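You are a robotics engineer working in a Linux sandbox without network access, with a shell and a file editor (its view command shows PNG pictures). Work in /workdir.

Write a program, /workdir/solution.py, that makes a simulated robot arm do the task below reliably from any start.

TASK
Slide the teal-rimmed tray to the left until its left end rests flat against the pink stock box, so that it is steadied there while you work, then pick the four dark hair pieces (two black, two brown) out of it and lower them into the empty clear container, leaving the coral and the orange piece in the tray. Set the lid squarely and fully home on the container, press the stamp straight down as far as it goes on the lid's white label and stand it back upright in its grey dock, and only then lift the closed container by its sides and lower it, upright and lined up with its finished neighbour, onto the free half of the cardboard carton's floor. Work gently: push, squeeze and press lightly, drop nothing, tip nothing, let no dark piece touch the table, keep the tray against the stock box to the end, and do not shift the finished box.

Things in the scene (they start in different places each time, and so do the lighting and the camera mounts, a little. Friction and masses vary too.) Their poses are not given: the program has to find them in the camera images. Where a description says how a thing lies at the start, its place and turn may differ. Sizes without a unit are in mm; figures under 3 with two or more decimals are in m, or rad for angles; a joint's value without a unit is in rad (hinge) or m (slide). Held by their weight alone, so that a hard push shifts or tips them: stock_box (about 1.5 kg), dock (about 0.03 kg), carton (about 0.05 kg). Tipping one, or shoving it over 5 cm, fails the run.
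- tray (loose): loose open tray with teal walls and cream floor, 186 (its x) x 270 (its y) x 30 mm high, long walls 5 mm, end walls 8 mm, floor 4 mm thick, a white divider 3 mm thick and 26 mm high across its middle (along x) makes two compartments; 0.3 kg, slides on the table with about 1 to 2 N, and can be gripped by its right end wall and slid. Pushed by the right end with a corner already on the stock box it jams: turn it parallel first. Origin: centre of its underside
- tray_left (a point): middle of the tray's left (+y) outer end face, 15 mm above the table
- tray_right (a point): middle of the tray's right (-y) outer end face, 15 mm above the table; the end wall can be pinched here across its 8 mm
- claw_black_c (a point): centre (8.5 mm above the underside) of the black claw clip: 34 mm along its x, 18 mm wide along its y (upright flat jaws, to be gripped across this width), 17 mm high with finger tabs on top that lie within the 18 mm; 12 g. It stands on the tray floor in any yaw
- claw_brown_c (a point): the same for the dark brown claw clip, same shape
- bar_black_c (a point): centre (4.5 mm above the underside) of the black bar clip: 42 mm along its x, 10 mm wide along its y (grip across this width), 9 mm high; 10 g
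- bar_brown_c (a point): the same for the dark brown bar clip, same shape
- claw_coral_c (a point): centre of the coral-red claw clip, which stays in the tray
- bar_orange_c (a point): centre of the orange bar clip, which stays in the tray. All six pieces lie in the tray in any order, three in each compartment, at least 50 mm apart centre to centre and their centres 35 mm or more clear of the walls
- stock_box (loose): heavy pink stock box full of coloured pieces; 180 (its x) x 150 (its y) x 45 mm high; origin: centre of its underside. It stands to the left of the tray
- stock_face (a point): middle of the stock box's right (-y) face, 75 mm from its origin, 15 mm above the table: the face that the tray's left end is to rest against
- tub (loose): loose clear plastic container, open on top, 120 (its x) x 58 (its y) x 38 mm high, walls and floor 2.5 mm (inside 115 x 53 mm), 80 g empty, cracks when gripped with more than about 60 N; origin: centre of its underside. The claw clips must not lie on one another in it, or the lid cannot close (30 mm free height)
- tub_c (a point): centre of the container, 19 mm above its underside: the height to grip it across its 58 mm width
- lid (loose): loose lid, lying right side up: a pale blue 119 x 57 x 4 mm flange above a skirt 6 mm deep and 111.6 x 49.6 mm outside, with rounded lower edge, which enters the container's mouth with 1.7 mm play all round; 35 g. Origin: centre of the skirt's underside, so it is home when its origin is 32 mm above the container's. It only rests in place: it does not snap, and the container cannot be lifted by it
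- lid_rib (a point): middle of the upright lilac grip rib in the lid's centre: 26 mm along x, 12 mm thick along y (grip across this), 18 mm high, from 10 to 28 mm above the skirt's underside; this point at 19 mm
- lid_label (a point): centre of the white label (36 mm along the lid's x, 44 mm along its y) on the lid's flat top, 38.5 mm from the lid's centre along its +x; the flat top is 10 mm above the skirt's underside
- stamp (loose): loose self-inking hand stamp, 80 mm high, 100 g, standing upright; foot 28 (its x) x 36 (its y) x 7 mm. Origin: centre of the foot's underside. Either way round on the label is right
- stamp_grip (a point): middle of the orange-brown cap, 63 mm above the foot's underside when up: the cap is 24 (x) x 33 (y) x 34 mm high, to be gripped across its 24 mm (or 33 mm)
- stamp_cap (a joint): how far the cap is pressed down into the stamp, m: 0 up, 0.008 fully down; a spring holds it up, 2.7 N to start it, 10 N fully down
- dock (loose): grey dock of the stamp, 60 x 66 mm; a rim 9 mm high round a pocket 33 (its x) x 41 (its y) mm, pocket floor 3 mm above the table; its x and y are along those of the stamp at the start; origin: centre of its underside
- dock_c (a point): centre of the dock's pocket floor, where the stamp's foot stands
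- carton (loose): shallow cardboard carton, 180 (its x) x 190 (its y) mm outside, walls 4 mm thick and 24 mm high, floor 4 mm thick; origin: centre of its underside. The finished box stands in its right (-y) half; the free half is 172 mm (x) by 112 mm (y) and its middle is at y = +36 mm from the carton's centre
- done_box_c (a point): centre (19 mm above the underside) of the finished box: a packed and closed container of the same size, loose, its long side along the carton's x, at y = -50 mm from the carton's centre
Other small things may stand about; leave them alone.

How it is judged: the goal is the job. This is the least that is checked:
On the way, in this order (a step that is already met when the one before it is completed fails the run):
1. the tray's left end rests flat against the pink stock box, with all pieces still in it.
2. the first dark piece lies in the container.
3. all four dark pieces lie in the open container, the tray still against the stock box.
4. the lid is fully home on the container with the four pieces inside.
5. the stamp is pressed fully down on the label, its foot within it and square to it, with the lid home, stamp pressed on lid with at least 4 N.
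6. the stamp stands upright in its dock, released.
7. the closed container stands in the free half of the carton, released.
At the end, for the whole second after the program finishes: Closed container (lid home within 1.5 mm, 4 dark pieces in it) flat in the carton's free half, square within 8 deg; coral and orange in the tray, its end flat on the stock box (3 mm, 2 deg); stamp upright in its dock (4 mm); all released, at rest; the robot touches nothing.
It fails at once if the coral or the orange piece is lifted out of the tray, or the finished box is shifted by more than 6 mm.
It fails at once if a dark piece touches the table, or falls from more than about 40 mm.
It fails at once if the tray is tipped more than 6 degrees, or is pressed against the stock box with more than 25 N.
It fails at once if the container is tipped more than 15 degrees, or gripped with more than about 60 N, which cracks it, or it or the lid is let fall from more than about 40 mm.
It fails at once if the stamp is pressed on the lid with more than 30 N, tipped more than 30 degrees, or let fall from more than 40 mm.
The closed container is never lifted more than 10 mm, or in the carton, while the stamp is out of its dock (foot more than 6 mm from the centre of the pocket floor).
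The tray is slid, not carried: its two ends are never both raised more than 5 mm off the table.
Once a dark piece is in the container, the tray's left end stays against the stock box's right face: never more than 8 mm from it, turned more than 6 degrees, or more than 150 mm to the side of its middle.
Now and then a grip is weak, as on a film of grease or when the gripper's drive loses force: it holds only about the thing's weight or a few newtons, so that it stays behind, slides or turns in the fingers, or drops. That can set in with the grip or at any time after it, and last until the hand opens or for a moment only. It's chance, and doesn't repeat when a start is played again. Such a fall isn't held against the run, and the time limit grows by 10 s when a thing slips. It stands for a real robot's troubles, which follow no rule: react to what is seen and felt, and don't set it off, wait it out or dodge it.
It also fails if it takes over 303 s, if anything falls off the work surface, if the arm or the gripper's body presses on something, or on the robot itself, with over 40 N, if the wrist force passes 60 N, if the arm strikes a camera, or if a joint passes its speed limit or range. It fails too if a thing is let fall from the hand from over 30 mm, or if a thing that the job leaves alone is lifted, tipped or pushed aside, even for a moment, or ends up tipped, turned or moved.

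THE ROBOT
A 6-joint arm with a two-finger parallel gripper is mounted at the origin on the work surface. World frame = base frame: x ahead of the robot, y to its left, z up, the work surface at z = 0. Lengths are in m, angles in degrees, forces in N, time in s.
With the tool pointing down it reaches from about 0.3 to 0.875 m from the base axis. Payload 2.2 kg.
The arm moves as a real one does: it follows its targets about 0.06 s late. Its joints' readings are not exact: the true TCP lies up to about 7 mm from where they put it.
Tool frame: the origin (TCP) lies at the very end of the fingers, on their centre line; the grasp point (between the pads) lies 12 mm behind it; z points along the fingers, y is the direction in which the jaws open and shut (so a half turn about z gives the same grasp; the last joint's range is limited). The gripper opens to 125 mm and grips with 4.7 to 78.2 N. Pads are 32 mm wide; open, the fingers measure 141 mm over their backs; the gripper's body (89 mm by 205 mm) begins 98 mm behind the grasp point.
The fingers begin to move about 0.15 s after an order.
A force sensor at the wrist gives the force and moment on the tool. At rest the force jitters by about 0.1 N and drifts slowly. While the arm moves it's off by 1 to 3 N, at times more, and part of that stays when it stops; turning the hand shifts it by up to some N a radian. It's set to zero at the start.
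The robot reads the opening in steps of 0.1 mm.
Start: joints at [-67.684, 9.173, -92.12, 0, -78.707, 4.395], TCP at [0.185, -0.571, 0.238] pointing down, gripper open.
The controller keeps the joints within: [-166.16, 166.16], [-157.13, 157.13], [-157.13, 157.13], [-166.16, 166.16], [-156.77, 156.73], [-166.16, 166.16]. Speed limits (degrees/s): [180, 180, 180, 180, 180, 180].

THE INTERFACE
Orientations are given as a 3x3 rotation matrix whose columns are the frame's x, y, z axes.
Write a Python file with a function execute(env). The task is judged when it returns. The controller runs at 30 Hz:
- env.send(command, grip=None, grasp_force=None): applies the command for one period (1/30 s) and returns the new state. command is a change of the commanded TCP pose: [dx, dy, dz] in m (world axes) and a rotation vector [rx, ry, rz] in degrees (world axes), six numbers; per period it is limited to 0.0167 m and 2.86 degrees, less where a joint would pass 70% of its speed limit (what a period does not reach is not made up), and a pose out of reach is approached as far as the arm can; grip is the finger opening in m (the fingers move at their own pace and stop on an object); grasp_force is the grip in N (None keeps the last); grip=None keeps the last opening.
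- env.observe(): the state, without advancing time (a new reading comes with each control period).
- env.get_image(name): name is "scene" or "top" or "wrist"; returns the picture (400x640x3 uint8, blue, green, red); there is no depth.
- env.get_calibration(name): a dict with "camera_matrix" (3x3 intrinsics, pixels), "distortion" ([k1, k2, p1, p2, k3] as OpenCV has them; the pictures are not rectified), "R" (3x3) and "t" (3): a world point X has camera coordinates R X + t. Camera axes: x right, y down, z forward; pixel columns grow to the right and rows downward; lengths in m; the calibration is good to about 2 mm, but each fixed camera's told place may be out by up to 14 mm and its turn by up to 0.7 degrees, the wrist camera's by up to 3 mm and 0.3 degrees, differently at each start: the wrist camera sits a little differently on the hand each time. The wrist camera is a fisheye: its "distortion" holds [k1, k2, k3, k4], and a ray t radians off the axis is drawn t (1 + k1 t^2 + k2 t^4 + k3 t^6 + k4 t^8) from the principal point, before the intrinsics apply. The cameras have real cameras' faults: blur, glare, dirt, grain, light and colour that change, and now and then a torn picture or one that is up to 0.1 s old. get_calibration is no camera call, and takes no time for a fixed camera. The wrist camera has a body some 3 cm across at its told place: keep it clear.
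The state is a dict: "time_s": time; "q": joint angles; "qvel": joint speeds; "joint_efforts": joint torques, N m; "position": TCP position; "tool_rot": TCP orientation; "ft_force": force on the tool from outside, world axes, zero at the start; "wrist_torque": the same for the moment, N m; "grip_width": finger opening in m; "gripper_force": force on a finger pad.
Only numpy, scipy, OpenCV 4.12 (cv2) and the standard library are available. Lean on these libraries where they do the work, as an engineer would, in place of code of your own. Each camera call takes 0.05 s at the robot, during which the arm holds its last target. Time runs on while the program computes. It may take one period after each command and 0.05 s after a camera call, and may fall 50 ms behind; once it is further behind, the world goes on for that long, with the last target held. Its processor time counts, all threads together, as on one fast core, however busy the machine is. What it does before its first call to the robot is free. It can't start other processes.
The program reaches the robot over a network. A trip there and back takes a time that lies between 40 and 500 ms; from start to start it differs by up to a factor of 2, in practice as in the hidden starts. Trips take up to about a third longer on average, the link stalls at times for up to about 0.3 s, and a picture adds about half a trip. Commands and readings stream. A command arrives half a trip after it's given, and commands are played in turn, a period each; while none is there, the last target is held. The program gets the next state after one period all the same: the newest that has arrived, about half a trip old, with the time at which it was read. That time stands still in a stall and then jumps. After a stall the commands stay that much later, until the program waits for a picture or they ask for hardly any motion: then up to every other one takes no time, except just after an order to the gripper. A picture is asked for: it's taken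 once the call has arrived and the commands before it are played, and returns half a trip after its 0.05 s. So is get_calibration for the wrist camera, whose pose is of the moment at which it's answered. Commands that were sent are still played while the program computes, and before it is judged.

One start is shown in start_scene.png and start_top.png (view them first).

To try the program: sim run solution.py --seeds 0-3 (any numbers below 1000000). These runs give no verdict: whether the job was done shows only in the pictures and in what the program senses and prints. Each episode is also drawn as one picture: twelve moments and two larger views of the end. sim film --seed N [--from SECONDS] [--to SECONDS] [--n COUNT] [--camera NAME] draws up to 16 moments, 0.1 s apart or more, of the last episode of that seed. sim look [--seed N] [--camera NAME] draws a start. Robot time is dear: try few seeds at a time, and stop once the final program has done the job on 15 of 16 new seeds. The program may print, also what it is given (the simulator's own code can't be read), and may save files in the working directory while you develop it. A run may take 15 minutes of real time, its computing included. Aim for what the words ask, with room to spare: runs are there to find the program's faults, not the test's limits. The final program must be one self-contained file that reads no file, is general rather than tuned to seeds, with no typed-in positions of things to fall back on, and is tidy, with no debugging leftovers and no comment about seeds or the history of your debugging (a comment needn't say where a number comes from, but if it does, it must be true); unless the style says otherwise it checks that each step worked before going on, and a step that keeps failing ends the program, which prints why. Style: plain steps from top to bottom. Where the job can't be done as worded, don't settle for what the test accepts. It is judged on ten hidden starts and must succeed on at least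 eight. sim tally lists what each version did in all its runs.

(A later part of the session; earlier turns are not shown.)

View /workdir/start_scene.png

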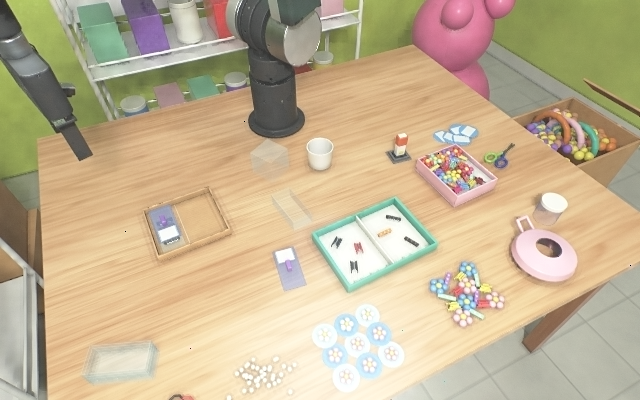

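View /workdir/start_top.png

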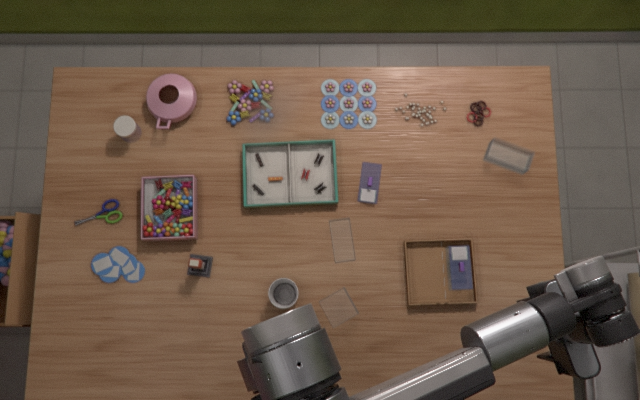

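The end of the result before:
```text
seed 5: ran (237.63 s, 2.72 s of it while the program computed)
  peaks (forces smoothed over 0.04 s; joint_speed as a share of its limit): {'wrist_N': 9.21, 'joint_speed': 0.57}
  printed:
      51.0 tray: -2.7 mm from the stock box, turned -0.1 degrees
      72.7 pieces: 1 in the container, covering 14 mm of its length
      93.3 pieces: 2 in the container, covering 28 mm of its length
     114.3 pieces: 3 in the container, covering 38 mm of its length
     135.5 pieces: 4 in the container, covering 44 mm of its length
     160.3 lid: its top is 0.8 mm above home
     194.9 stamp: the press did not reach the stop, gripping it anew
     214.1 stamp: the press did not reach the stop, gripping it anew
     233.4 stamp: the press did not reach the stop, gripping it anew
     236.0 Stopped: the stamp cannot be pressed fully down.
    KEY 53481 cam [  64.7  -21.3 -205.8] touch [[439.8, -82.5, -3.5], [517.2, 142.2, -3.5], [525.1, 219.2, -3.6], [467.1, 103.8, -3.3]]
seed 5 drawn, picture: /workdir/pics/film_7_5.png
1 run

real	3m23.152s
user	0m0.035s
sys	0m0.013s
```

```bash
cd /workdir; python3 show.py v 53481 30 240; python3 show.py l 53481 44 50 8;  python3 show.py l 53481 135 197 12
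```

View /workdir/m.png

```text
31.0 dock [321.7 297.2] yaw 1.2 z -9.3 sc 0.96
32.1 dock [321.8 297.2] yaw 1.0 z -9.1 sc 0.96
34.6 stock box [524.4 389.1] yaw -1.4 z -2.3 sc 0.98
35.8 stock box [524.8 388.7] yaw -1.5 z -2.1 sc 0.98
38.3 tray [626.9 125.3] yaw -4.5 z -5.6 sc 0.97
39.5 tray [627.1 125.3] yaw -4.5 z -5.3 sc 0.97
51.0 tray [519.  181.6] yaw -1.6 z -5.7 sc 0.97
52.2 bar clip [467.7 103.2] yaw -57.7 z 4.0 sc 0.84
52.2 bar clip [524.7 218.5] yaw 21.7 z 4.0 sc 0.81
55.3 claw clip [517.2 142.2] yaw 71.2 z 4.0 sc 0.64
55.3 bar clip [518.9 138.8] yaw -68.3 z 4.0 sc 0.22
72.7 container [440.1 -82.7] yaw -7.3 z 0.4 sc 0.98
75.2 claw clip [565.9 270.1] yaw -28.0 z 4.0 sc 0.67
91.4 container [437.7 -82.8] yaw -7.1 z 0.2 sc 0.98
91.8 container [437.9 -82.8] yaw -7.0 z -0.5 sc 0.98
93.3 container [437.5 -82.2] yaw -6.8 z -1.3 sc 0.98
96.3 bar clip [525.1 219.2] yaw 21.6 z 4.0 sc 0.82
96.3 claw clip [527.8 220. ] yaw 21.6 z 4.0 sc 0.17
114.3 container [437.7 -82.5] yaw -7.1 z -0.9 sc 0.98
116.6 bar clip [467.1 103.8] yaw -60.3 z 4.0 sc 0.95
116.6 claw clip [466.2 104.4] yaw -79.3 z 4.0 sc 0.31
133.5 container [434.7 -82.4] yaw -6.1 z -1.6 sc 0.99
134.0 container [434.9 -82.3] yaw -6.2 z -1.2 sc 0.99
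135.5 container [435.5 -81.8] yaw -6.1 z 0.0 sc 0.98
163.0 lid [434.8 -82.4] yaw -6.5 z 34.3 sc 0.99
164.2 lid [434.6 -82.3] yaw -6.4 z 34.8 sc 0.99
166.8 stamp [322.6 297.4] yaw 0.5 z 81.4 sc 1.00
[(7, 'calibrate_camera'), (13, 'find'), (17, 'find'), (21, 'touch_rim'), (29, 'find'), (32, 'find'), (36, 'find'), (40, 'slide_tray'), (51, 'pack_pieces'), (52, 'pick_piece'), (63, 'place_piece'), (73, 'pick_piece'), (80, 'place_piece'), (93, 'pick_piece'), (104, 'place_piece'), (114, 'pick_piece'), (123, 'place_piece'), (136, 'close_container'), (164, 'fetch_stamp'), (171, 'press_stamp')]
44.01 [529.2  36.6  11.5] -1.9 [552.7  25.4  11.8] [ 0.3 -0.6 -2.2] w 0.0/7.9 f 15.0
44.27 [517.3  42.3  11.5] -1.5 [530.8  35.9  11.8] [-0.3 -0.8 -1.9] w 0.0/7.9 f 15.0
44.54 [515.8  43.   11.5] -1.5 [518.   42.1  11.7] [-0.5 -0.3 -2.3] w 0.0/7.9 f 15.0
44.80 [515.8  43.   11.5] -1.5 [516.1  42.9  11.6] [ 0.1 -0.5 -2.2] w 0.0/7.9 f 15.0
45.08 [515.8  44.   11.5] -1.5 [516.1  42.9  11.6] [ 0.1 -0.4 -2.2] w 0.0/7.9 f 15.0
45.34 [515.8  44.9  11.5] -1.5 [515.9  43.7  11.6] [-0.2 -0.8 -2.2] w 0.0/7.9 f 15.0
45.61 [515.9  45.9  11.5] -1.5 [515.8  44.7  11.6] [-0.4 -0.8 -2.1] w 0.0/7.9 f 15.0
45.86 [515.9  47.1  11.5] -1.5 [515.7  45.7  11.6] [-0.3 -0.8 -2.1] w 0.0/7.9 f 15.0
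46.14 [515.9  47.9  11.5] -1.5 [515.6  46.7  11.4] [-0.5 -1.5 -0.5] w 0.0/7.9 f 15.0
46.39 [515.9  48.5  11.5] -1.5 [515.6  47.4  11.4] [-0.5 -1.7  0.5] w 0.0/7.9 f 15.0
46.65 [516.   49.4  11.5] -1.5 [515.8  48.   11.4] [-0.9 -1.8 -0.1] w 0.0/7.9 f 15.0
46.92 [516.   50.6  11.5] -1.5 [515.9  49.4  11.4] [-0.4 -1.1 -1.1] w 0.0/7.9 f 15.0
47.17 [516.   51.2  11.5] -1.5 [516.   49.9  11.4] [-0.  -2.7 -2. ] w 0.0/7.9 f 15.0
47.48 [516.   50.5  11.5] -1.5 [515.9  50.4  11.4] [-0.5 -4.3 -1.7] w 0.0/7.9 f 15.0
47.74 [516.   50.5  11.5] -1.5 [515.8  51.6  11.4] [-0.6 -3.2 -2.1] w 19.0/7.9 f 15.0
48.00 [516.   50.5  11.5] -1.5 [516.5  52.5  11.8] [-0.4 -0.1  0.2] w 19.0/12.7 f 0.0
48.27 [516.   50.5  12.7] -1.5 [516.4  51.3  11.7] [-0.6 -0.5 -0.5] w 19.0/18.9 f 0.0
48.52 [516.   50.5  30.9] -1.5 [516.6  50.7  11.8] [-0.4 -0.4 -0.5] w 19.0/19.0 f 0.0
48.80 [516.   50.5  59.3] -1.5 [514.9  50.2  26.1] [-0.5 -0.8 -1.4] w 19.0/19.0 f 0.0
49.08 [516.   50.5  87. ] -1.5 [516.2  50.4  56.5] [-0.5  0.3 -0.2] w 19.0/19.0 f 0.0
49.32 [516.   50.5  99.8] -1.5 [516.   50.4  81.9] [-0.6  0.  -0.5] w 19.0/19.0 f 0.0
49.59 [509.7  60.9 100. ] -1.5 [516.4  50.5  99.7] [-0.3 -0.2  0. ] w 19.0/19.0 f 0.0
49.86 [483.2 105.3 100. ] -1.5 [514.5  53.7 100.8] [ 0.5 -1.8 -0.1] w 19.0/19.0 f 0.0
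135.02 [ 449.9 -141.8  100. ] 83.1 [ 451.3 -149.3  100.3] [-0.4 -0.4 -0.3] w 13.0/13.0 f 0.0
135.42 [ 449.5 -139.2  100. ] 83.1 [ 449.6 -138.7  100.2] [-0.2  0.  -0.5] w 13.0/13.0 f 0.0
136.57 [ 455.4 -144.3   99.3] 79.2 [ 449.4 -139.1   99.9] [-0.1 -0.6 -0.5] w 28.0/13.0 f 0.0
136.97 [ 497.7 -180.7   94.4] 51.5 [ 464.7 -152.8   97.7] [-0.9 -0.6  0.4] w 28.0/28.0 f 0.0
137.36 [ 547.3 -223.3   88.7] 19.1 [ 510.4 -192.1   91.5] [ 0.1 -0.4 -0.2] w 28.0/28.0 f 0.0
137.77 [ 578.1 -249.8   85.1] -1.0 [ 560.  -235.    84.6] [-0.8 -0.2 -1.3] w 28.0/28.0 f 0.0
138.17 [ 579.  -250.6   74.6] -1.6 [ 578.  -250.5   82.4] [-0.8 -0.1 -0.5] w 28.0/28.0 f 0.0
138.57 [ 579.  -250.6   32.1] -1.6 [ 579.2 -251.    64. ] [-0.6  0.4 -0.3] w 28.0/28.0 f 0.0
138.96 [ 579.  -250.6   11.5] -1.6 [ 578.7 -250.9   22.1] [-0.5 -0.4 -0.5] w 28.0/28.0 f 0.0
139.34 [ 579.  -250.6   11.5] -1.6 [ 578.7 -250.9   11.2] [-0.7 -0.1 -0.6] w 28.0/28.0 f 0.0
139.77 [ 579.  -250.6   10.6] -1.6 [ 579.  -250.8   11.4] [-0.8 -0.2 -0.5] w 28.0/28.0 f 0.0
140.17 [ 579.  -250.6   10.6] -1.6 [ 579.5 -250.9   11.4] [-0.6 -0.2 -0.4] w 28.0/28.0 f 0.0
140.57 [ 579.  -250.6    9.9] -1.6 [ 579.  -250.7   10.7] [-0.5 -0.3 -0.5] w 28.0/28.0 f 0.0
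140.93 [ 579.  -250.6    9.2] -1.6 [ 579.1 -250.7   10. ] [-0.6 -0.1 -0.4] w 28.0/28.0 f 0.0
141.37 [ 579.  -250.6    8.4] -1.6 [ 579.1 -250.7    9.1] [-0.5 -0.1 -0.4] w 28.0/28.0 f 0.0
141.78 [ 579.  -250.6    7.5] -1.6 [ 579.3 -250.7    8.2] [-0.4 -0.2 -0.4] w 28.0/28.0 f 0.0
142.16 [ 579.  -250.6    6.6] -1.6 [ 579.1 -250.6    7.2] [-0.4 -0.2 -0.3] w 28.0/28.0 f 0.0
142.57 [ 579.  -250.6    5.7] -1.6 [ 579.3 -250.7    6.4] [-0.5 -0.1 -0.4] w 28.0/28.0 f 0.0
142.97 [ 579.  -250.6    6.3] -1.6 [ 579.3 -250.7    6. ] [-1.   0.2  3.6] w 28.0/28.0 f 2.0
143.37 [ 579.  -250.6    8.3] -1.6 [ 579.3 -250.7    6. ] [-1.2  0.2  4.4] w 26.5/28.0 f 2.4
143.76 [ 579.  -250.6    8.3] -1.6 [ 578.5 -250.4    7.5] [-0.6 -0.2 -0.5] w 8.5/27.2 f 0.0
144.15 [ 579.  -250.6    8.3] -1.6 [ 578.5 -250.4    7.9] [-0.3 -0.4 -0.5] w 0.0/12.0 f 12.0
144.55 [ 579.  -250.6   14.6] -1.6 [ 578.9 -250.6    8.1] [-0.4 -0.2 -0.7] w 0.0/12.0 f 12.0
144.97 [ 579.  -250.6   46.6] -1.6 [ 580.9 -251.2   19.1] [ 1.  -0.6  0.7] w 0.0/12.0 f 12.0
145.38 [ 579.  -250.6   60.5] -1.6 [ 579.2 -250.6   48. ] [-0.3 -0.4 -0.4] w 0.0/12.0 f 12.0
145.76 [ 579.  -250.6   60.5] -1.6 [ 578.9 -250.6   60.6] [-0.7 -0.2 -1.2] w 0.0/12.0 f 12.0
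146.16 [ 564.3 -233.4   60.5] -2.1 [ 579.1 -250.6   60.7] [-0.7 -0.1 -1.2] w 0.0/12.0 f 12.0
146.57 [ 507.1 -166.4   60.5] -3.9 [ 550.4 -217.8   60.8] [ 0.1 -1.3 -0.5] w 0.0/12.0 f 12.0
146.97 [449.9 -99.3  60.5] -5.7 [ 492.1 -148.7   62. ] [-0.2 -0.9 -0.4] w 0.0/12.0 f 12.0
147.38 [435.2 -82.1  60.5] -6.2 [440.8 -87.7  62.6] [-1.4  0.7 -1.2] w 0.0/12.0 f 12.0
147.76 [435.2 -82.1  60.5] -6.2 [435.4 -82.1  60.8] [-0.6 -0.1 -1.1] w 0.0/12.0 f 12.0
148.16 [435.2 -82.1  54.3] -6.2 [435.4 -82.1  60.7] [-0.3 -0.1 -0.8] w 0.0/12.0 f 12.0
148.57 [435.2 -82.1  49.5] -6.2 [434.6 -82.1  49.7] [-0.3 -0.1 -1.3] w 0.0/12.0 f 12.0
148.97 [435.2 -82.1  49.5] -6.2 [434.7 -82.1  49. ] [-0.6 -0.1 -0.8] w 0.0/12.0 f 12.0
149.37 [435.2 -82.1  48.8] -6.2 [435.  -82.1  49.3] [-0.6 -0.2 -0.7] w 0.0/12.0 f 12.0
149.74 [435.2 -82.1  48.7] -6.2 [435.4 -82.2  49.3] [-0.6  0.  -0.7] w 0.0/12.0 f 12.0
150.18 [435.2 -82.1  48.3] -6.2 [435.4 -82.2  48.8] [-0.5 -0.1 -0.7] w 0.0/12.0 f 12.0
150.57 [435.2 -82.1  47.8] -6.2 [435.5 -82.2  48.3] [-0.6 -0.2 -0.9] w 0.0/12.0 f 12.0
150.97 [435.2 -82.1  47.3] -6.2 [435.2 -82.   47.8] [-0.4 -0.2 -0.8] w 0.0/12.0 f 12.0
151.37 [435.2 -82.1  46.7] -6.2 [435.1 -82.   47.2] [-0.7  0.  -0.9] w 0.0/12.0 f 12.0
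151.76 [435.2 -82.1  46.1] -6.2 [435.1 -82.   46.5] [-0.6  0.  -0.8] w 0.0/12.0 f 12.0
152.15 [435.2 -82.1  45.5] -6.2 [435.3 -82.1  46. ] [-0.5 -0.2 -0.7] w 0.0/12.0 f 12.0
152.56 [435.2 -82.1  44.9] -6.2 [435.2 -82.1  45.4] [-0.6 -0.2 -0.7] w 0.0/12.0 f 12.0
152.93 [435.2 -82.1  44.3] -6.2 [435.2 -82.2  44.9] [-0.5 -0.2 -0.6] w 0.0/12.0 f 12.0
153.38 [435.2 -82.1  43.7] -6.2 [435.4 -82.2  44.2] [-0.6 -0.2 -0.7] w 0.0/12.0 f 12.0
153.78 [435.2 -82.1  43.1] -6.2 [435.3 -82.2  43.5] [-0.5 -0.2 -0.9] w 0.0/12.0 f 12.0
154.18 [435.2 -82.1  42.4] -6.2 [435.2 -82.2  42.9] [-0.4 -0.1 -0.7] w 0.0/12.0 f 12.0
154.54 [435.2 -82.1  41.6] -6.2 [435.  -82.2  42.2] [-0.5 -0.3 -0.7] w 0.0/12.0 f 12.0
154.97 [435.2 -82.1  41.1] -6.2 [435.3 -82.2  41.7] [-0.4 -0.2 -0.6] w 0.0/12.0 f 12.0
155.38 [435.2 -82.1  40.4] -6.2 [435.1 -82.2  41.1] [-0.3 -0.  -0.5] w 0.0/12.0 f 12.0
155.77 [435.2 -82.1  40. ] -6.2 [435.3 -82.2  40.6] [-0.5 -0.1 -0.2] w 0.0/12.0 f 12.0
156.17 [435.2 -82.1  40.9] -6.2 [435.3 -82.2  40.5] [-1.3  0.4  4.7] w 28.0/12.0 f 12.0
156.57 [435.2 -82.1  40.9] -6.2 [435.2 -82.1  40.3] [-0.3 -0.2 -0.2] w 28.0/26.2 f 0.0
156.82 [435.2 -82.1  40.3] -6.2 [434.8 -82.   40.6] [-0.6 -0.2 -0.4] w 28.0/28.0 f 0.0
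157.37 [435.2 -82.1  40.1] -6.2 [434.7 -82.   40.7] [-0.4 -0.2 -0.3] w 28.0/28.0 f 0.0
157.75 [435.2 -82.1  39.7] -6.2 [434.8 -82.   40.1] [-0.4  0.  -0.3] w 28.0/28.0 f 0.0
158.17 [435.2 -82.1  39.2] -6.2 [435.1 -82.   39.7] [-0.4 -0.1 -0.4] w 28.0/28.0 f 0.0
158.57 [435.2 -82.1  38.9] -6.2 [435.4 -82.   39.3] [-0.6 -0.  -0.4] w 28.0/28.0 f 0.0
158.97 [435.2 -82.1  38.6] -6.2 [435.5 -82.1  39. ] [-0.6 -0.1 -0.2] w 28.0/28.0 f 0.0
159.37 [435.2 -82.1  38.4] -6.2 [435.6 -82.1  38.8] [-0.5 -0.1 -0.5] w 28.0/28.0 f 0.0
159.78 [435.2 -82.1  38.3] -6.2 [435.6 -82.1  38.7] [-0.7  0.1  0.4] w 28.0/28.0 f 0.4
160.18 [435.2 -82.1  38.2] -6.2 [435.6 -82.2  38.7] [-0.6  0.3  2.6] w 28.0/28.0 f 1.5
160.57 [435.2 -82.1  50.5] -6.2 [435.6 -82.2  38.7] [-0.4  0.4  3.6] w 28.0/28.0 f 1.9
160.97 [435.2 -82.1  85.9] -6.2 [434.4 -82.   58.8] [-0.3 -0.2 -0.8] w 28.0/28.0 f 0.0
161.37 [434.2 -82.3 100. ] -6.2 [435.5 -82.1  93.8] [-0.5  0.2 -0.1] w 28.0/28.0 f 0.0
161.77 [382.2 -93.4 100. ] -6.2 [429.4 -84.  100.9] [ 1.3  0.8 -0.5] w 28.0/28.0 f 0.0
162.17 [368.6 -96.3 100. ] -6.2 [371.5 -95.7 101. ] [-1.6 -0.7 -0.3] w 28.0/28.0 f 0.0
162.57 [368.6 -96.3 100. ] -6.2 [367.8 -96.4  99.6] [-0.5 -0.1 -0.5] w 28.0/28.0 f 0.0
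162.96 [368.6 -96.3 100. ] -6.2 [368.2 -96.5  99.8] [-0.3 -0.2 -0.1] w 28.0/28.0 f 0.0
163.73 [378.  -97.7 100. ] -6.2 [369.4 -96.3  99.9] [-0.5 -0.1 -0.2] w 28.0/28.0 f 0.0
164.12 [378.1 -97.8 100. ] -6.2 [378.3 -97.6  99.8] [-0.9 -0.1 -0.4] w 28.0/28.0 f 0.0
164.93 [366.  -60.3 100. ] -6.2 [378.5 -97.6 100.4] [-0.5 -0.8 -0.3] w 28.0/28.0 f 0.0
165.32 [322.4  74.8 100. ] -6.2 [358.  -35.5 100.4] [-0.4 -2.7 -0.4] w 28.0/28.0 f 0.0
165.73 [276.7 216.3 100. ] -6.2 [311.7 110.6 101.1] [0.3 0.4 0.2] w 28.0/28.0 f 0.0
166.10 [255.3 282.5 100. ] -6.2 [268.7 235.7  99.9] [-0.3  0.7 -0.7] w 28.0/28.0 f 0.0
166.52 [255.1 283.  100. ] -6.2 [254.6 282.   99.8] [-0.2 -0.4 -0.3] w 28.0/28.0 f 0.0
167.29 [255.4 283.  100. ] -6.5 [255.2 282.9 100.1] [-0.5 -0.3 -0.3] w 40.0/28.0 f 0.0
167.67 [269.6 286.1 100. ] -24.0 [256.3 283.2 100.1] [-1.2 -0.5 -0.7] w 40.0/37.8 f 0.0
168.10 [295.3 291.6 100. ] -55.8 [276.  287.4  99.9] [-0.3 -0.3 -0.3] w 40.0/40.0 f 0.0
168.47 [318.4 296.5 100. ] -84.3 [300.1 292.4  99.7] [-0.7 -0.  -0.5] w 40.0/40.0 f 0.0
168.89 [322.6 297.4 100. ] -89.5 [321.1 296.8  99.4] [-0.  -0.1 -0.2] w 40.0/40.0 f 0.0
169.26 [322.6 297.4  91.1] -89.5 [322.5 297.1  99.6] [-0.3  0.2 -0.2] w 40.0/40.0 f 0.0
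169.69 [322.6 297.4  59.4] -89.5 [323.1 297.7  84.5] [ 0.2  0.1 -0.2] w 40.0/40.0 f 0.0
170.10 [322.6 297.4  50.5] -89.5 [322.3 296.8  52.8] [-0.3 -0.1 -1.4] w 34.0/40.0 f 0.0
170.48 [322.6 297.4  50.5] -89.5 [322.8 297.3  50.5] [0.1 0.3 0. ] w 16.0/34.2 f 0.0
170.90 [322.6 297.4  50.5] -89.5 [322.7 297.2  50.5] [ 0.1  0.1 -0.5] w 0.0/23.9 f 24.9
171.28 [322.6 297.4  63.9] -89.5 [322.6 297.3  50.6] [-0.   0.2 -1.2] w 0.0/23.9 f 24.9
171.70 [322.6 297.4 103. ] -89.5 [322.5 297.4  74.7] [ 0.   0.6 -1.5] w 0.0/23.9 f 24.9
172.10 [322.6 297.4 126. ] -89.5 [322.5 297.5 113.8] [-0.1  0.2 -1.1] w 0.0/23.9 f 24.9
172.50 [322.6 297.4 126. ] -89.5 [322.3 297.3 126. ] [-0.3  0.2 -1.4] w 0.0/23.9 f 24.9
172.90 [333.  270.7 126. ] -90.0 [322.5 297.3 126.1] [-0.7  0.9 -1.4] w 0.0/23.9 f 24.9
173.30 [373.1 168.3 126. ] -91.8 [341.6 249.4 126.6] [-0.5  0.7 -1. ] w 0.0/23.9 f 24.9
173.66 [418.6  52.1 126. ] -93.9 [381.1 148.9 126.9] [ 0.2  0.6 -2.4] w 0.0/23.9 f 24.9
174.07 [460.1 -53.9 126. ] -95.8 [424.9  29.4 125.9] [-0.2  0.1 -0.3] w 0.0/23.9 f 24.9
174.48 [472.9 -86.6 126. ] -96.4 [462.8 -69.2 125.2] [-0.6  1.3 -1.5] w 0.0/23.9 f 24.9
174.88 [472.9 -86.7 126. ] -96.4 [472.3 -86.8 126. ] [-0.   0.4 -1.1] w 0.0/23.9 f 24.9
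175.27 [472.9 -86.7 115.9] -96.4 [472.9 -86.7 126.2] [-0.2  0.3 -1.2] w 0.0/23.9 f 24.9
175.70 [472.9 -86.7 107.5] -96.4 [473.4 -86.6 110.5] [-0.1  0.1 -1.2] w 0.0/23.9 f 24.9
176.09 [472.9 -86.7 107.4] -96.4 [473.  -86.6 107.2] [ 0.3  0.2 -0.8] w 0.0/23.9 f 24.9
176.50 [472.9 -86.7 105.1] -96.4 [473.6 -86.6 107.3] [-0.   0.1 -1.1] w 0.0/23.9 f 24.9
176.89 [472.9 -86.7 103. ] -96.4 [473.3 -86.6 105. ] [-0.2  0.1 -0.9] w 0.0/23.9 f 24.9
177.30 [472.9 -86.7 100.4] -96.4 [473.2 -86.8 102.2] [-0.1  0.2 -1. ] w 0.0/23.9 f 24.9
177.68 [472.9 -86.7  97.6] -96.4 [473.  -86.8  99.3] [-0.3  0.4 -1.2] w 0.0/23.9 f 24.9
178.10 [472.9 -86.7  95. ] -96.4 [472.9 -86.7  96.6] [-0.2 -0.  -1.3] w 0.0/23.9 f 24.9
178.47 [472.9 -86.7  92.4] -96.4 [472.9 -86.7  94. ] [-0.2  0.4 -1.4] w 0.0/23.9 f 24.9
178.90 [472.9 -86.7  90.1] -96.4 [472.9 -86.7  91.7] [-0.5  0.1 -1.3] w 0.0/23.9 f 24.9
179.29 [472.9 -86.7  87.6] -96.4 [473.  -86.8  89.2] [-0.3  0.4  1.9] w 0.0/23.9 f 24.9
179.69 [472.9 -86.7  87.9] -96.4 [473.3 -86.8  89. ] [-0.3  0.4  2.7] w 0.0/23.9 f 24.9
180.08 [472.9 -86.7  86.7] -96.4 [473.3 -86.9  88. ] [-0.1  0.2  3.3] w 0.0/23.9 f 24.9
180.50 [472.9 -86.7  84.9] -96.4 [473.2 -86.9  86.4] [0.3 0.1 4.6] w 0.0/23.9 f 24.9
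180.90 [472.9 -86.7  84.1] -96.4 [473.3 -86.9  85.2] [0.3 0.1 6.2] w 0.0/23.9 f 24.9
181.30 [472.9 -86.7  84.1] -96.4 [473.3 -86.9  84.6] [0.1 0.1 6.7] w 0.0/23.9 f 24.9
181.70 [472.9 -86.7  83.5] -96.4 [473.3 -86.9  84.5] [-0.1  0.   6.7] w 0.0/23.9 f 24.9
182.07 [472.9 -86.7  82.9] -96.4 [473.3 -86.9  83.9] [-0.   0.3  7.2] w 0.0/23.9 f 24.9
182.49 [472.9 -86.7  82.5] -96.4 [473.3 -86.9  83.5] [-0.4  0.1  7.7] w 0.0/23.9 f 24.9
182.78 [472.9 -86.7  82.1] -96.4 [473.3 -86.9  83.1] [-0.3  0.3  7.9] w 0.0/23.9 f 24.9
183.28 [472.9 -86.7  81.7] -96.4 [473.3 -86.9  82.8] [-0.4  0.1  8.3] w 0.0/23.9 f 24.9
183.68 [472.9 -86.7  81.5] -96.4 [473.3 -87.   82.6] [-0.6  0.4  8.5] w 0.0/23.9 f 24.9
184.09 [472.9 -86.7  81.2] -96.4 [473.3 -87.   82.2] [-0.5  0.3  8.9] w 0.0/23.9 f 24.9
184.50 [472.9 -86.7  81. ] -96.4 [473.3 -87.   82. ] [-0.7  0.4  8.9] w 0.0/23.9 f 24.9
184.90 [472.9 -86.7  80.9] -96.4 [473.3 -87.   81.9] [-0.6  0.3  9.2] w 0.0/23.9 f 24.9
185.30 [472.9 -86.7  80.7] -96.4 [473.3 -87.   81.8] [-0.6  0.4  9.2] w 0.0/23.9 f 24.9
185.70 [472.9 -86.7  80.6] -96.4 [473.3 -87.   81.7] [-0.8  0.3  9.2] w 0.0/23.9 f 24.9
186.09 [472.9 -86.7  80.6] -96.4 [473.3 -87.   81.7] [-0.8  0.4  9.2] w 0.0/23.9 f 24.9
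186.49 [472.9 -86.7  80.6] -96.4 [473.3 -87.   81.7] [-1.   0.5  9.2] w 0.0/23.9 f 24.9
186.89 [472.9 -86.7  80.6] -96.4 [473.3 -87.   81.7] [-0.9  0.3  9.2] w 0.0/23.9 f 24.9
187.30 [472.9 -86.7  80.6] -96.4 [473.3 -87.   81.7] [-0.8  0.4  9.3] w 0.0/23.9 f 24.9
187.69 [472.9 -86.7  80.6] -96.4 [473.3 -87.   81.7] [-0.9  0.4  9.3] w 0.0/23.9 f 24.9
188.10 [472.9 -86.7  80.6] -96.4 [473.3 -87.   81.7] [-0.8  0.4  9.2] w 0.0/23.9 f 24.9
188.50 [472.9 -86.7  80.6] -96.4 [473.3 -87.   81.7] [-0.9  0.5  9.1] w 0.0/23.9 f 24.9
188.88 [472.9 -86.7  80.6] -96.4 [473.3 -87.   81.7] [-0.9  0.5  9.1] w 0.0/23.9 f 24.9
189.30 [472.9 -86.7  80.6] -96.4 [473.3 -87.   81.7] [-0.8  0.4  9.1] w 0.0/23.9 f 24.9
189.70 [472.9 -86.7  80.6] -96.4 [473.3 -87.   81.7] [-0.8  0.4  9.2] w 0.0/23.9 f 24.9
190.10 [472.9 -86.7  80.6] -96.4 [473.3 -87.   81.7] [-0.7  0.4  9.1] w 0.0/23.9 f 24.9
190.48 [472.9 -86.7  80.6] -96.4 [473.3 -87.   81.7] [-0.9  0.3  9.1] w 0.0/23.9 f 24.9
190.89 [472.9 -86.7  80.6] -96.4 [473.3 -87.   81.7] [-0.9  0.4  9.2] w 0.0/23.9 f 24.9
191.29 [472.9 -86.7  80.6] -96.4 [473.3 -87.   81.7] [-0.9  0.4  9.1] w 0.0/23.9 f 24.9
191.68 [472.9 -86.7  80.6] -96.4 [473.3 -87.   81.7] [-0.8  0.4  9.1] w 0.0/23.9 f 24.9
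192.02 [472.9 -86.7  80.6] -96.4 [473.3 -87.   81.7] [-0.8  0.3  9. ] w 0.0/23.9 f 24.9
192.48 [472.9 -86.7  80.6] -96.4 [473.3 -87.   81.7] [-0.9  0.4  9.2] w 0.0/23.9 f 24.9
192.89 [472.9 -86.7  80.6] -96.4 [473.3 -87.   81.7] [-0.9  0.4  9.2] w 0.0/23.9 f 24.9
193.29 [472.9 -86.7  80.6] -96.4 [473.3 -87.   81.7] [-0.9  0.4  9.2] w 0.0/23.9 f 24.9
193.68 [472.9 -86.7  80.6] -96.4 [473.3 -87.   81.7] [-0.8  0.4  9.1] w 0.0/23.9 f 24.9
194.10 [472.9 -86.7  80.6] -96.4 [473.3 -87.   81.7] [-0.8  0.4  9.1] w 0.0/23.9 f 24.9
194.35 [472.9 -86.7  80.6] -96.4 [473.3 -87.   81.7] [-0.8  0.3  9.2] w 0.0/23.9 f 24.9
194.90 [472.9 -86.7  80.6] -96.4 [473.3 -87.   81.7] [-0.8  0.4  9.1] w 0.0/23.9 f 24.9
195.30 [472.9 -86.7  88.6] -96.4 [473.3 -87.   82.2] [0.4 0.3 7.8] w 0.0/23.9 f 24.9
195.69 [472.9 -86.7  88.6] -96.4 [472.1 -86.8  87.2] [ 0.8 -0.1  3.9] w 40.0/23.9 f 24.9
196.09 [472.9 -86.7  88.8] -96.4 [472.1 -86.7  88.2] [-0.1  0.1 -0.3] w 40.0/39.9 f 0.0
196.49 [472.9 -86.7  89.5] -96.4 [472.9 -86.8  89. ] [ 0.1  0.3 -0.3] w 35.5/40.0 f 0.0
196.89 [472.9 -86.7  89.5] -96.4 [472.9 -86.8  89.6] [-0.2  0.2 -0.4] w 17.5/35.4 f 0.0
```

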